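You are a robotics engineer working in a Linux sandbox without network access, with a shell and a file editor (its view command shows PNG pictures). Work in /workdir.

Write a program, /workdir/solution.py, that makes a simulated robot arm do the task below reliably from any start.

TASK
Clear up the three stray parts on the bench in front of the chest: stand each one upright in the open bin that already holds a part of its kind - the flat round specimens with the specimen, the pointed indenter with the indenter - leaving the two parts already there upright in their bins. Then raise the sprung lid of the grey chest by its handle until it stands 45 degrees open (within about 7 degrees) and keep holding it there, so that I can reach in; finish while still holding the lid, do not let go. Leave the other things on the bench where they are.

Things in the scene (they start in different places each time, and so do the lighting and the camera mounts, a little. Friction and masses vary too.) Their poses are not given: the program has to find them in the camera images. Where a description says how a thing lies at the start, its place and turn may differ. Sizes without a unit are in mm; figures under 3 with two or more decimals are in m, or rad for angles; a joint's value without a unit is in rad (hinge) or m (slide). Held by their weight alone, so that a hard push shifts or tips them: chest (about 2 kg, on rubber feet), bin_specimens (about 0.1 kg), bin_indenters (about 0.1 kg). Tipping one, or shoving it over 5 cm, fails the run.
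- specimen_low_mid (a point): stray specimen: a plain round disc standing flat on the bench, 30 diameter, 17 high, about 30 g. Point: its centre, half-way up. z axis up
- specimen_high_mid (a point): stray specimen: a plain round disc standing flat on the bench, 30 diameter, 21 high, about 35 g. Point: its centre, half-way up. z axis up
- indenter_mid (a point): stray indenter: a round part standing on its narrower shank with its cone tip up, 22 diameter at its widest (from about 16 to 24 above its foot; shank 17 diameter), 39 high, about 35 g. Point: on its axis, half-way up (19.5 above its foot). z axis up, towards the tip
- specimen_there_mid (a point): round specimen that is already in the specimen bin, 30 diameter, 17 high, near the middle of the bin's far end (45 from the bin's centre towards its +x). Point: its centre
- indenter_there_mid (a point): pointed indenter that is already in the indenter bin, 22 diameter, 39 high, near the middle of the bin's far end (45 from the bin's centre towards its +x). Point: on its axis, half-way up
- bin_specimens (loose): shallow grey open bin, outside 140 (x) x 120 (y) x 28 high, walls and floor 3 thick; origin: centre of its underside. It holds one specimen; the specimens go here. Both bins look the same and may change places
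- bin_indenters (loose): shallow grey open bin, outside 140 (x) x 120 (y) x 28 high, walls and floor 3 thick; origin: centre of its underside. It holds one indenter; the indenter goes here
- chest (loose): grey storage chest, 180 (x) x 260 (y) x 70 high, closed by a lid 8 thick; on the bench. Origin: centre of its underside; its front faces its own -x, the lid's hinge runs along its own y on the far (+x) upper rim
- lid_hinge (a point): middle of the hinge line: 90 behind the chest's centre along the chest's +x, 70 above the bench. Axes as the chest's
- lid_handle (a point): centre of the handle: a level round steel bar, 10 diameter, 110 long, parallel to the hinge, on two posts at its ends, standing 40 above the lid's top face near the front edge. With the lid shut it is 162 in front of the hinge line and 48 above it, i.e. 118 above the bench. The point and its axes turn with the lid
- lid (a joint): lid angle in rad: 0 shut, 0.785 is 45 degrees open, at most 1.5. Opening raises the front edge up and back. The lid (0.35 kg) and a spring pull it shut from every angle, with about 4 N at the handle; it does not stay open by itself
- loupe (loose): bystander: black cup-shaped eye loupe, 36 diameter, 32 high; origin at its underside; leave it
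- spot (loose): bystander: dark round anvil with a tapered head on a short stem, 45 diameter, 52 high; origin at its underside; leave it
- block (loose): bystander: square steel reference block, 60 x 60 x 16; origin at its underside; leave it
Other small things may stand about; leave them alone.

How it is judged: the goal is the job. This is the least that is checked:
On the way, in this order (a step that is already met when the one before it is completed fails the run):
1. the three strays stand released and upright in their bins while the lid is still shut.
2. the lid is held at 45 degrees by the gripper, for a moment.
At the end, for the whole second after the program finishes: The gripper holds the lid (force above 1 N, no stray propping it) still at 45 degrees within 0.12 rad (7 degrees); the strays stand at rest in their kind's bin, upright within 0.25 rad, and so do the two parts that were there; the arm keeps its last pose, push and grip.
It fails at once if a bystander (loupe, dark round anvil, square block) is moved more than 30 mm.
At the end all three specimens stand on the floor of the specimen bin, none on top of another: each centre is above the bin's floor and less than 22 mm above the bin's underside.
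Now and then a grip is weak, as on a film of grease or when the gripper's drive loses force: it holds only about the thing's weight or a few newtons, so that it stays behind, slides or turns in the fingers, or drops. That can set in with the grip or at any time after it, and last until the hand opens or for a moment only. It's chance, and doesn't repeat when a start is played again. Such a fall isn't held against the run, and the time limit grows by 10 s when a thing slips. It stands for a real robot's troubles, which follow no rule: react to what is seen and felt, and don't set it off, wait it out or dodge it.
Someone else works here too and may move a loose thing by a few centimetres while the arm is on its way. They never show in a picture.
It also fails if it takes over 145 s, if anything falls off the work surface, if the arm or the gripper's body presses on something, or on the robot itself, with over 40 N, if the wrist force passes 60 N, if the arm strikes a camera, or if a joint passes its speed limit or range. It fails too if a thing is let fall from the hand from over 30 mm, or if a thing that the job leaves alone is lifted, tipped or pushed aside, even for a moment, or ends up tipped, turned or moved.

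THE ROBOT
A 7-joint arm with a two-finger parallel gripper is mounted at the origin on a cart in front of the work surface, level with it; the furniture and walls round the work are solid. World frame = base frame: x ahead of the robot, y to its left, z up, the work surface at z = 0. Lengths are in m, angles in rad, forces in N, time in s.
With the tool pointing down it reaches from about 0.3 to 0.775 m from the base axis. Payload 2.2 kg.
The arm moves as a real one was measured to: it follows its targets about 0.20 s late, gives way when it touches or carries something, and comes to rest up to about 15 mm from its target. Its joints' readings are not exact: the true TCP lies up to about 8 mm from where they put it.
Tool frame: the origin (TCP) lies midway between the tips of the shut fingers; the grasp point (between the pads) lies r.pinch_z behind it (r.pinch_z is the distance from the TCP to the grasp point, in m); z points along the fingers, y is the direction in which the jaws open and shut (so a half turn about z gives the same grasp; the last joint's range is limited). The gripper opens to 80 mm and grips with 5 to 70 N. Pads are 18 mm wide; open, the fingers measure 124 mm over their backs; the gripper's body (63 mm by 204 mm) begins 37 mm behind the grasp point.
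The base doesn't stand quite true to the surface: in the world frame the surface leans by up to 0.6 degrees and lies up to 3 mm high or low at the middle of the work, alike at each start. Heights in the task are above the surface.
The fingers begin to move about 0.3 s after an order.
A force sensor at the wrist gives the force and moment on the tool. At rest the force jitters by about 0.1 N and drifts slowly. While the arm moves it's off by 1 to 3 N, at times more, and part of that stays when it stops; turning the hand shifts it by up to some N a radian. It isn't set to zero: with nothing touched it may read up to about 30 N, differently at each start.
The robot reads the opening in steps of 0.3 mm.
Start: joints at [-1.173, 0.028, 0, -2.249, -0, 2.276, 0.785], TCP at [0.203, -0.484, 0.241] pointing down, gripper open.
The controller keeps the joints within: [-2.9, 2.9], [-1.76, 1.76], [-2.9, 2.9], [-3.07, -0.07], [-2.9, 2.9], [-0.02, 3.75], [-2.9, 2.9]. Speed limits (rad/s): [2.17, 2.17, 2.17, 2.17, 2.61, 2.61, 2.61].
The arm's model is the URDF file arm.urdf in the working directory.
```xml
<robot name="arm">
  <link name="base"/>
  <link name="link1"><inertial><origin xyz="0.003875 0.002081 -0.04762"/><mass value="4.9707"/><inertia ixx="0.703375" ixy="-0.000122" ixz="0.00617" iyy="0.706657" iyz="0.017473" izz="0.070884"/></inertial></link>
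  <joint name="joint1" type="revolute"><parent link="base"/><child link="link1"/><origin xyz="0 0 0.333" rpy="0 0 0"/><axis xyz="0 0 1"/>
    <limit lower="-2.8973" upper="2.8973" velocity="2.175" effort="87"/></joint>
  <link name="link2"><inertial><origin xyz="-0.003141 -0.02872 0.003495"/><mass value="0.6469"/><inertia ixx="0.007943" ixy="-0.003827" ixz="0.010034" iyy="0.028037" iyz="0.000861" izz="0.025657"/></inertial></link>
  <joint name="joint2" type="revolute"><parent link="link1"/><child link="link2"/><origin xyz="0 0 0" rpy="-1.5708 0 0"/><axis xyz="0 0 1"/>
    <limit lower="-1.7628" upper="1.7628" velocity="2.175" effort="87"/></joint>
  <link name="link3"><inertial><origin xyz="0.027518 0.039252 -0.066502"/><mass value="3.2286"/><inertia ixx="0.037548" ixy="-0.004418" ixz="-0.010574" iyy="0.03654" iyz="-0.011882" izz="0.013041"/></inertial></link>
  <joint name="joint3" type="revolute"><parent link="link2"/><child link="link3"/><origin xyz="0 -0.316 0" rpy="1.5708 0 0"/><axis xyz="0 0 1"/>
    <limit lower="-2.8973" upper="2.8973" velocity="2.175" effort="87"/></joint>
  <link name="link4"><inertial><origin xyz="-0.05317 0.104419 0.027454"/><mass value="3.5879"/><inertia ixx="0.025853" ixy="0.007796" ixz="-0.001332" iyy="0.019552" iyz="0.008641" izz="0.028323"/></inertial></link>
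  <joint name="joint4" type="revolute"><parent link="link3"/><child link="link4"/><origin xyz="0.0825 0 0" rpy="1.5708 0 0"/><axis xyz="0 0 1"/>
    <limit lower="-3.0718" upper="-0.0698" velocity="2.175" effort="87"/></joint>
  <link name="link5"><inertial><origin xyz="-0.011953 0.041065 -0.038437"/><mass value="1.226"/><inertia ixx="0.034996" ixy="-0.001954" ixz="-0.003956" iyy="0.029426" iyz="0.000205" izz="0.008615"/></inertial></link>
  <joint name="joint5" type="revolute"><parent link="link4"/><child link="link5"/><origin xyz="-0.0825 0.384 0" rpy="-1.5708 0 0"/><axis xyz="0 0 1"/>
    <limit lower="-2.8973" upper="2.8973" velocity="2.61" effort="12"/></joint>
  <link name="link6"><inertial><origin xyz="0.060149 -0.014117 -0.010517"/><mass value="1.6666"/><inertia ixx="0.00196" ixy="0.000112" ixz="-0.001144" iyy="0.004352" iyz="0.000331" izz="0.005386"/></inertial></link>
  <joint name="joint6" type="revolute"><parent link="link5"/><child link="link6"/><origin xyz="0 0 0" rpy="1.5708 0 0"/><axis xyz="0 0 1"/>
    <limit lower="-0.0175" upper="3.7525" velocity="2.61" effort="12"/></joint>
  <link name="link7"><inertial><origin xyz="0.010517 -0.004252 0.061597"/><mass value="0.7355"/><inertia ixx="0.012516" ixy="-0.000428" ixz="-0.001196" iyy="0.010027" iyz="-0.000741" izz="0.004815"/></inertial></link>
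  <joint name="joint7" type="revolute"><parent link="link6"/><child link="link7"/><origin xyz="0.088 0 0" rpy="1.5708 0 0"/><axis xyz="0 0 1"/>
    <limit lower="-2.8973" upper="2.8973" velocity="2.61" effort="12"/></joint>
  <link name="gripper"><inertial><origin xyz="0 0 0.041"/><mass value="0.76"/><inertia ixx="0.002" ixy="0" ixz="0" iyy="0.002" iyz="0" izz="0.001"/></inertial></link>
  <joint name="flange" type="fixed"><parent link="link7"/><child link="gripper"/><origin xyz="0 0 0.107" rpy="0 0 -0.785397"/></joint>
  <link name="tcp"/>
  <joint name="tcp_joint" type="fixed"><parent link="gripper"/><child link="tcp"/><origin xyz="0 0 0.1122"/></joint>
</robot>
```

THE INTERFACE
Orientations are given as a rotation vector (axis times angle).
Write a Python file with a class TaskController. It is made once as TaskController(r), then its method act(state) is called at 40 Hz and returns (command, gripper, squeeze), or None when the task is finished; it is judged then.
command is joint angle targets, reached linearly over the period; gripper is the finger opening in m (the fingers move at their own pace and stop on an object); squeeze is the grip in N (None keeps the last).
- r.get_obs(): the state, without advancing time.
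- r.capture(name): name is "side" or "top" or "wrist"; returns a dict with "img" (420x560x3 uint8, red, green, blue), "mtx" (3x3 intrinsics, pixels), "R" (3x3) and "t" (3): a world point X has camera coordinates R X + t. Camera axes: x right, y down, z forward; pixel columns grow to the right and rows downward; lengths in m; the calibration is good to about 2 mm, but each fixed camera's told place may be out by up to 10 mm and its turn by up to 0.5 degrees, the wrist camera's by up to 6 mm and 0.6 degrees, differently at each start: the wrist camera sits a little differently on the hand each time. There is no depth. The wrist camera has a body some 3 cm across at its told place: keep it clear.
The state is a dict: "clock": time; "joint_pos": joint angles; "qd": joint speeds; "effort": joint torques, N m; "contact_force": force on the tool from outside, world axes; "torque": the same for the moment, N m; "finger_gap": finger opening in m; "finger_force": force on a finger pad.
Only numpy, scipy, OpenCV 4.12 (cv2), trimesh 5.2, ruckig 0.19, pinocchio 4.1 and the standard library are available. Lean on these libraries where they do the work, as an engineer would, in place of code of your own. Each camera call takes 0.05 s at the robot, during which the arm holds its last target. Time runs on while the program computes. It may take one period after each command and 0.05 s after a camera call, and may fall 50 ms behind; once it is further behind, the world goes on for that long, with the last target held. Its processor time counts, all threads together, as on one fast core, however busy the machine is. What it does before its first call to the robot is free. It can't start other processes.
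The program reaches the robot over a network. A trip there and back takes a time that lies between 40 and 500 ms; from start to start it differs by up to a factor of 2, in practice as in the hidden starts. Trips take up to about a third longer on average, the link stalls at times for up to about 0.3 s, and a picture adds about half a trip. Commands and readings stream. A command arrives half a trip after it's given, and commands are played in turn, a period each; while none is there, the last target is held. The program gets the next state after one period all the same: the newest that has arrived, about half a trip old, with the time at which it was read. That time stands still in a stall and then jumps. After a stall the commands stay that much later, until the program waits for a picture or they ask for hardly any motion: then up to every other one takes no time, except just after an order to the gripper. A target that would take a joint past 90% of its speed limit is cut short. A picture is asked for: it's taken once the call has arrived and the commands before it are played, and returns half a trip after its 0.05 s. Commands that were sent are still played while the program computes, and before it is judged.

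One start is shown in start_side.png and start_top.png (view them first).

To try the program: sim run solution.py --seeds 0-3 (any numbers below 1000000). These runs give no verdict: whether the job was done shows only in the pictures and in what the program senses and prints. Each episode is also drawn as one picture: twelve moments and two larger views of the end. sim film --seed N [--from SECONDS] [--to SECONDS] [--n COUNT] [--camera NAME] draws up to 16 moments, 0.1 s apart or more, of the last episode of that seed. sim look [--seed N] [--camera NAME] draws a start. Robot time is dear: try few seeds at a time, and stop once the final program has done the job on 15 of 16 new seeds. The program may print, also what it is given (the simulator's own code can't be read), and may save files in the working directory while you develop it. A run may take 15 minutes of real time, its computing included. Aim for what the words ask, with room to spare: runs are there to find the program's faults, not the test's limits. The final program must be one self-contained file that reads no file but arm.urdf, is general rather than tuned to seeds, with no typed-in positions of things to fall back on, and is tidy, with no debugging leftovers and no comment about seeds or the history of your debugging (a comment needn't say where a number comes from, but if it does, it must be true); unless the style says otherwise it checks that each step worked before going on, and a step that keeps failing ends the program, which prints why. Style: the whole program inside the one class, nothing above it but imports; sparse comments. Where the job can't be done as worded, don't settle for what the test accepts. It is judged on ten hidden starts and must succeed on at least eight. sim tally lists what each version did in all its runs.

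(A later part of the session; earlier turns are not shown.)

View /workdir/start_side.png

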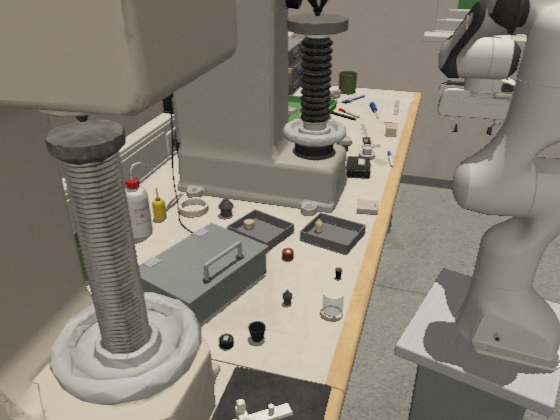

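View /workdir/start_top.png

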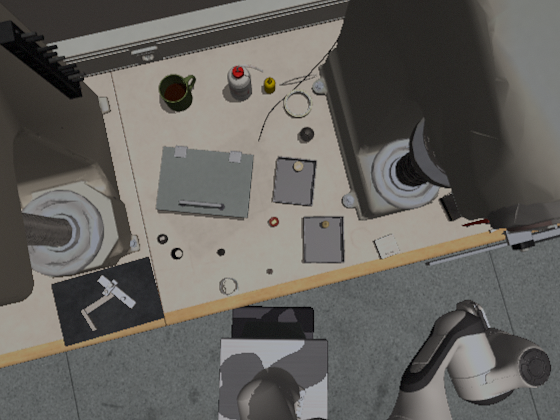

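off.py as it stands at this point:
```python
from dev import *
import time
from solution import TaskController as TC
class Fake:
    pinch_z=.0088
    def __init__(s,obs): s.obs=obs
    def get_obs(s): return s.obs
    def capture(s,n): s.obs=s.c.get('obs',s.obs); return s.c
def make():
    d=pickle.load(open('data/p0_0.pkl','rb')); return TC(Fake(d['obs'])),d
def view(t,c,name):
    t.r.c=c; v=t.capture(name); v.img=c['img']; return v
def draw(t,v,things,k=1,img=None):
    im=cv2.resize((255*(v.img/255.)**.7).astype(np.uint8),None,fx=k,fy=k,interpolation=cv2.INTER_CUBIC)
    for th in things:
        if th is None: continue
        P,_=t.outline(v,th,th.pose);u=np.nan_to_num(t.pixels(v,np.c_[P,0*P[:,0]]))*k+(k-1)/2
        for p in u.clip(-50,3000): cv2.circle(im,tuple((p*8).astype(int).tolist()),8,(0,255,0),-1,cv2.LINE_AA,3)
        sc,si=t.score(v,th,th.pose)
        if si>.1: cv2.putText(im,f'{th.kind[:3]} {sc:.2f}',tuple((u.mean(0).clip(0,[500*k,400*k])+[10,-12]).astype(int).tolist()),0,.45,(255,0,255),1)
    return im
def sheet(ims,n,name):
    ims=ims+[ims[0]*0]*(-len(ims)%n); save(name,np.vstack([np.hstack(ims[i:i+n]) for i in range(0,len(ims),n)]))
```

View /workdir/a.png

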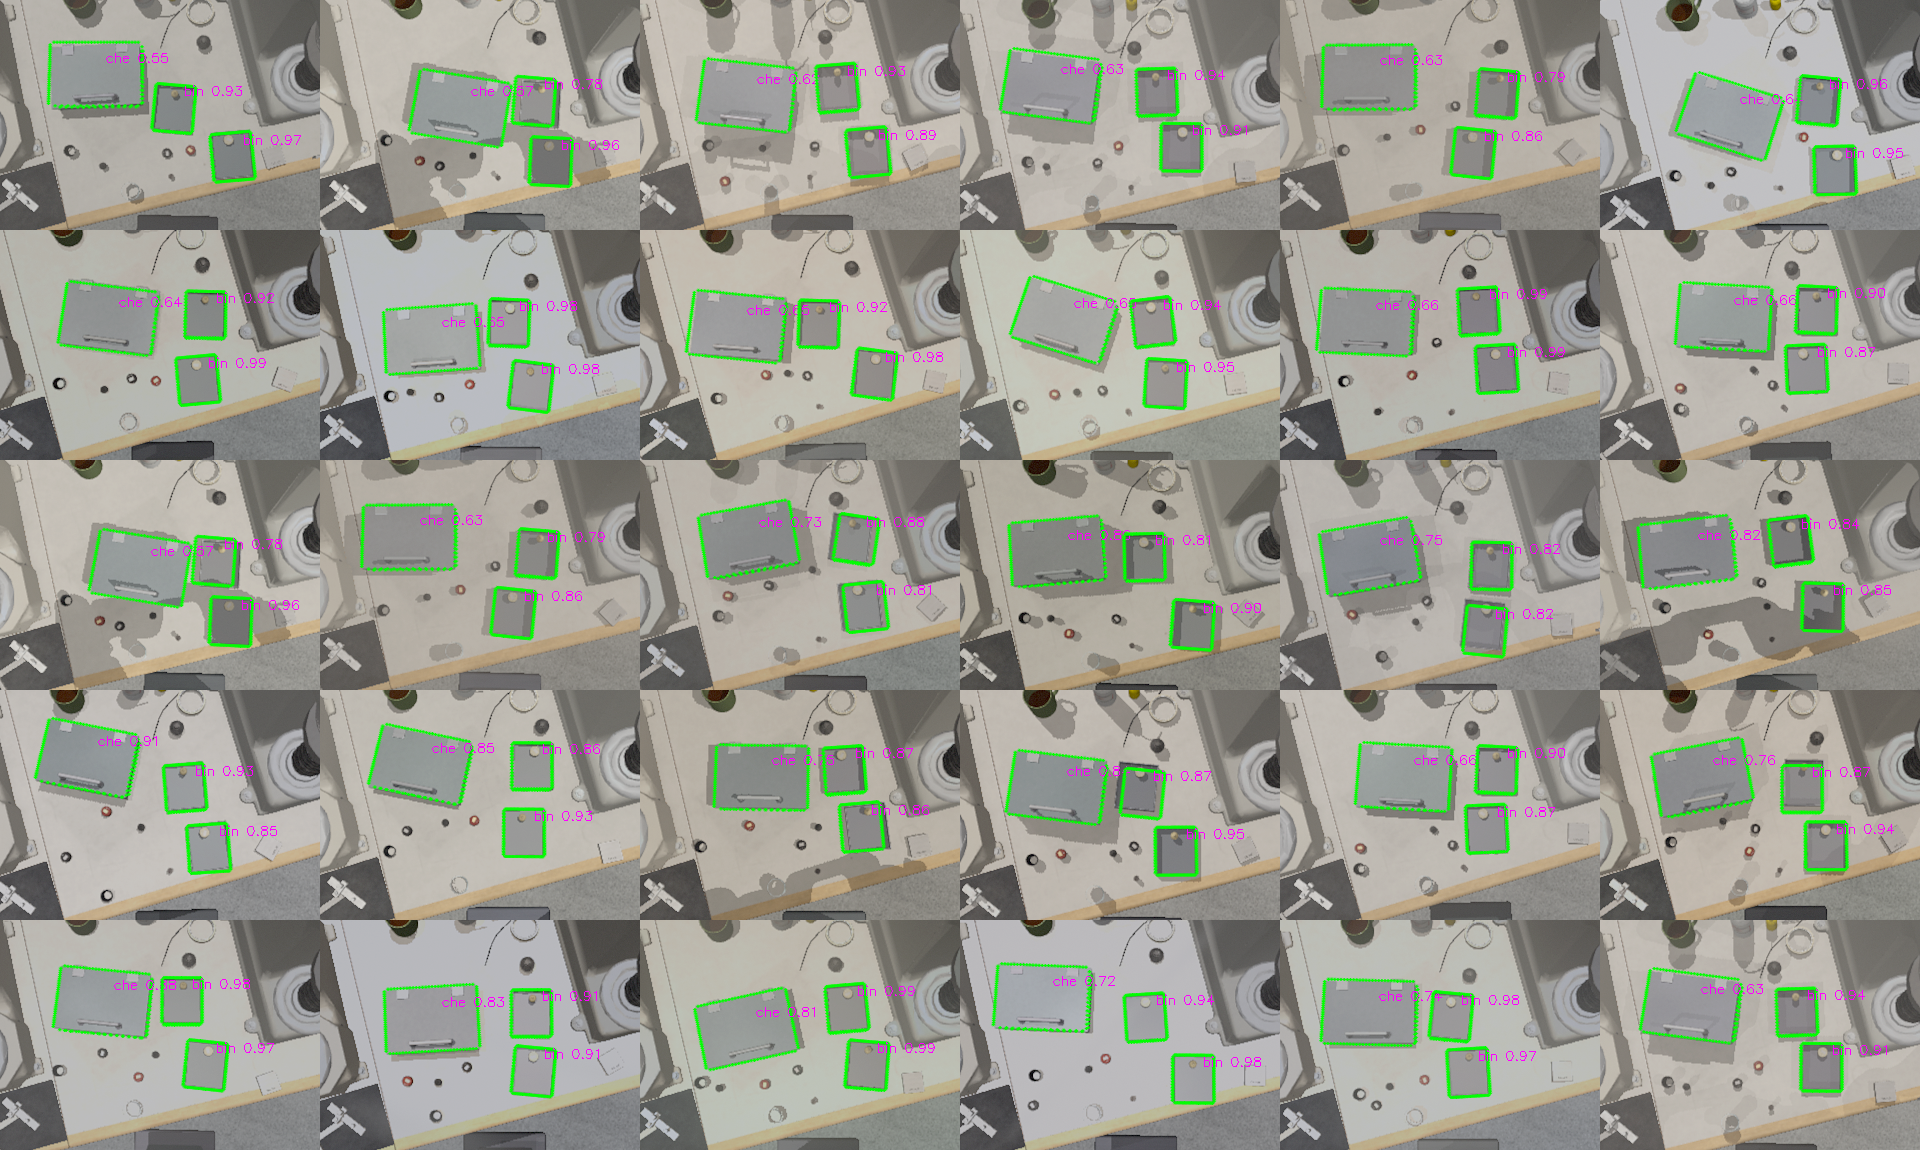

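```bash
cd /workdir; cat > t5.py <<'E'
from off import *
t,d=make();c=dict(d['top']);c['img']=cv2.imread(f'looks/top_67.png')[...,::-1].copy();v=view(t,c,'top')
try:t.find_boxes(v)
except t.Failure as e:print(e)
print(t.chest.pose,[b.pose for b in t.bins])
for p in t.box_starts(v,'bin',np.array([.58,.1]),.38,np.radians(np.arange(-45,46,5)),.004,30):
    b=t.thing('bin',p);b.pose=t.refine(v,b,p,.008);print(p,t.outside(t.chest,p).round(3),t.score(v,b,b.pose)[0].round(2),[round(t.find_resident(v,b,k)[0],2) for k in('low','indenter')])
save('a.png',draw(t,v,t.things(),3))
E
python3 t5.py
```

View /workdir/a.png

```text
cannot find both bins
[ 0.5968 -0.1537 -0.      0.0958] [array([ 0.4318, -0.1268,  0.    , -0.0802])]
[ 0.6237 -0.0885  0.     -0.0873] -0.06 0.87 [np.float64(0.46), np.float64(1.0)]
[ 0.436 -0.12   0.     0.   ] 0.063 0.92 [np.float64(0.94), np.float64(0.45)]
[ 0.6303 -0.0754  0.     -0.1745] -0.053 0.86 [np.float64(0.46), np.float64(1.0)]
[ 0.4298 -0.1206  0.     -0.2618] 0.07 0.89 [np.float64(0.89), np.float64(0.48)]
[ 0.6198 -0.0798  0.      0.1745] -0.062 0.78 [np.float64(0.46), np.float64(1.0)]
[ 0.4196 -0.1269  0.     -0.0873] 0.08 0.93 [np.float64(0.95), np.float64(0.48)]
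[ 0.4275 -0.1189  0.      0.2618] 0.072 0.77 [np.float64(0.96), np.float64(0.44)]
[ 0.6261 -0.0987  0.     -0.2618] -0.059 0.87 [np.float64(0.46), np.float64(1.0)]
[ 0.6315 -0.0829  0.     -0.4363] -0.052 0.75 [np.float64(0.52), np.float64(1.0)]
[ 0.6229 -0.0689  0.      0.0873] -0.052 0.82 [np.float64(0.46), np.float64(1.0)]
[ 0.438  -0.1065  0.     -0.1745] 0.06 0.91 [np.float64(0.95), np.float64(0.43)]
[ 0.6145 -0.0726  0.     -0.1745] -0.054 0.81 [np.float64(0.35), np.float64(1.0)]
[ 0.6153 -0.0798  0.     -0.4363] -0.062 0.69 [np.float64(0.33), np.float64(1.0)]
[ 0.421  -0.1109  0.     -0.0873] 0.077 0.9 [np.float64(0.95), np.float64(0.43)]
[ 0.3985 -0.1207  0.      0.0873] 0.101 0.62 [0, 0]
[0.8996 0.0576 0.     0.7854] 0.228 0.6 [0, 0]
[ 0.6078 -0.0877  0.     -0.1745] -0.069 0.91 [np.float64(0.52), np.float64(1.0)]
[ 0.6397 -0.0899  0.     -0.0873] -0.045 0.86 [np.float64(0.46), np.float64(1.0)]
[ 0.7694 -0.0131  0.     -0.6109] 0.092 0.55 [0, np.float64(0.3)]
[ 0.6224 -0.0633  0.      0.3491] -0.046 0.59 [0, 0]
[ 0.5916 -0.0787  0.     -0.3491] -0.058 0.56 [0, 0]
[ 0.6363 -0.081   0.      0.1745] -0.047 0.79 [np.float64(0.33), np.float64(1.0)]
[ 0.3914  0.4213  0.     -0.5236] 0.459 0.6 [0, np.float64(0.31)]
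[ 0.6226 -0.0956  0.      0.1745] -0.062 0.76 [np.float64(0.46), np.float64(1.0)]
[ 0.4133 -0.1204  0.     -0.2618] 0.086 0.81 [np.float64(0.96), np.float64(0.48)]
[ 0.3739  0.3991  0.     -0.5236] 0.438 0.56 [np.float64(0.28), 0]
[ 0.373   0.3885  0.     -0.6981] 0.428 0.58 [np.float64(0.39), 0]
[ 0.8299 -0.1063  0.      0.2618] 0.143 0.61 [0, np.float64(0.35)]
[ 0.4358 -0.1335  0.      0.0873] 0.065 0.8 [np.float64(0.95), np.float64(0.48)]
[ 0.4235 -0.1315  0.     -0.4363] 0.077 0.57 [0, np.float64(0.5)]
```

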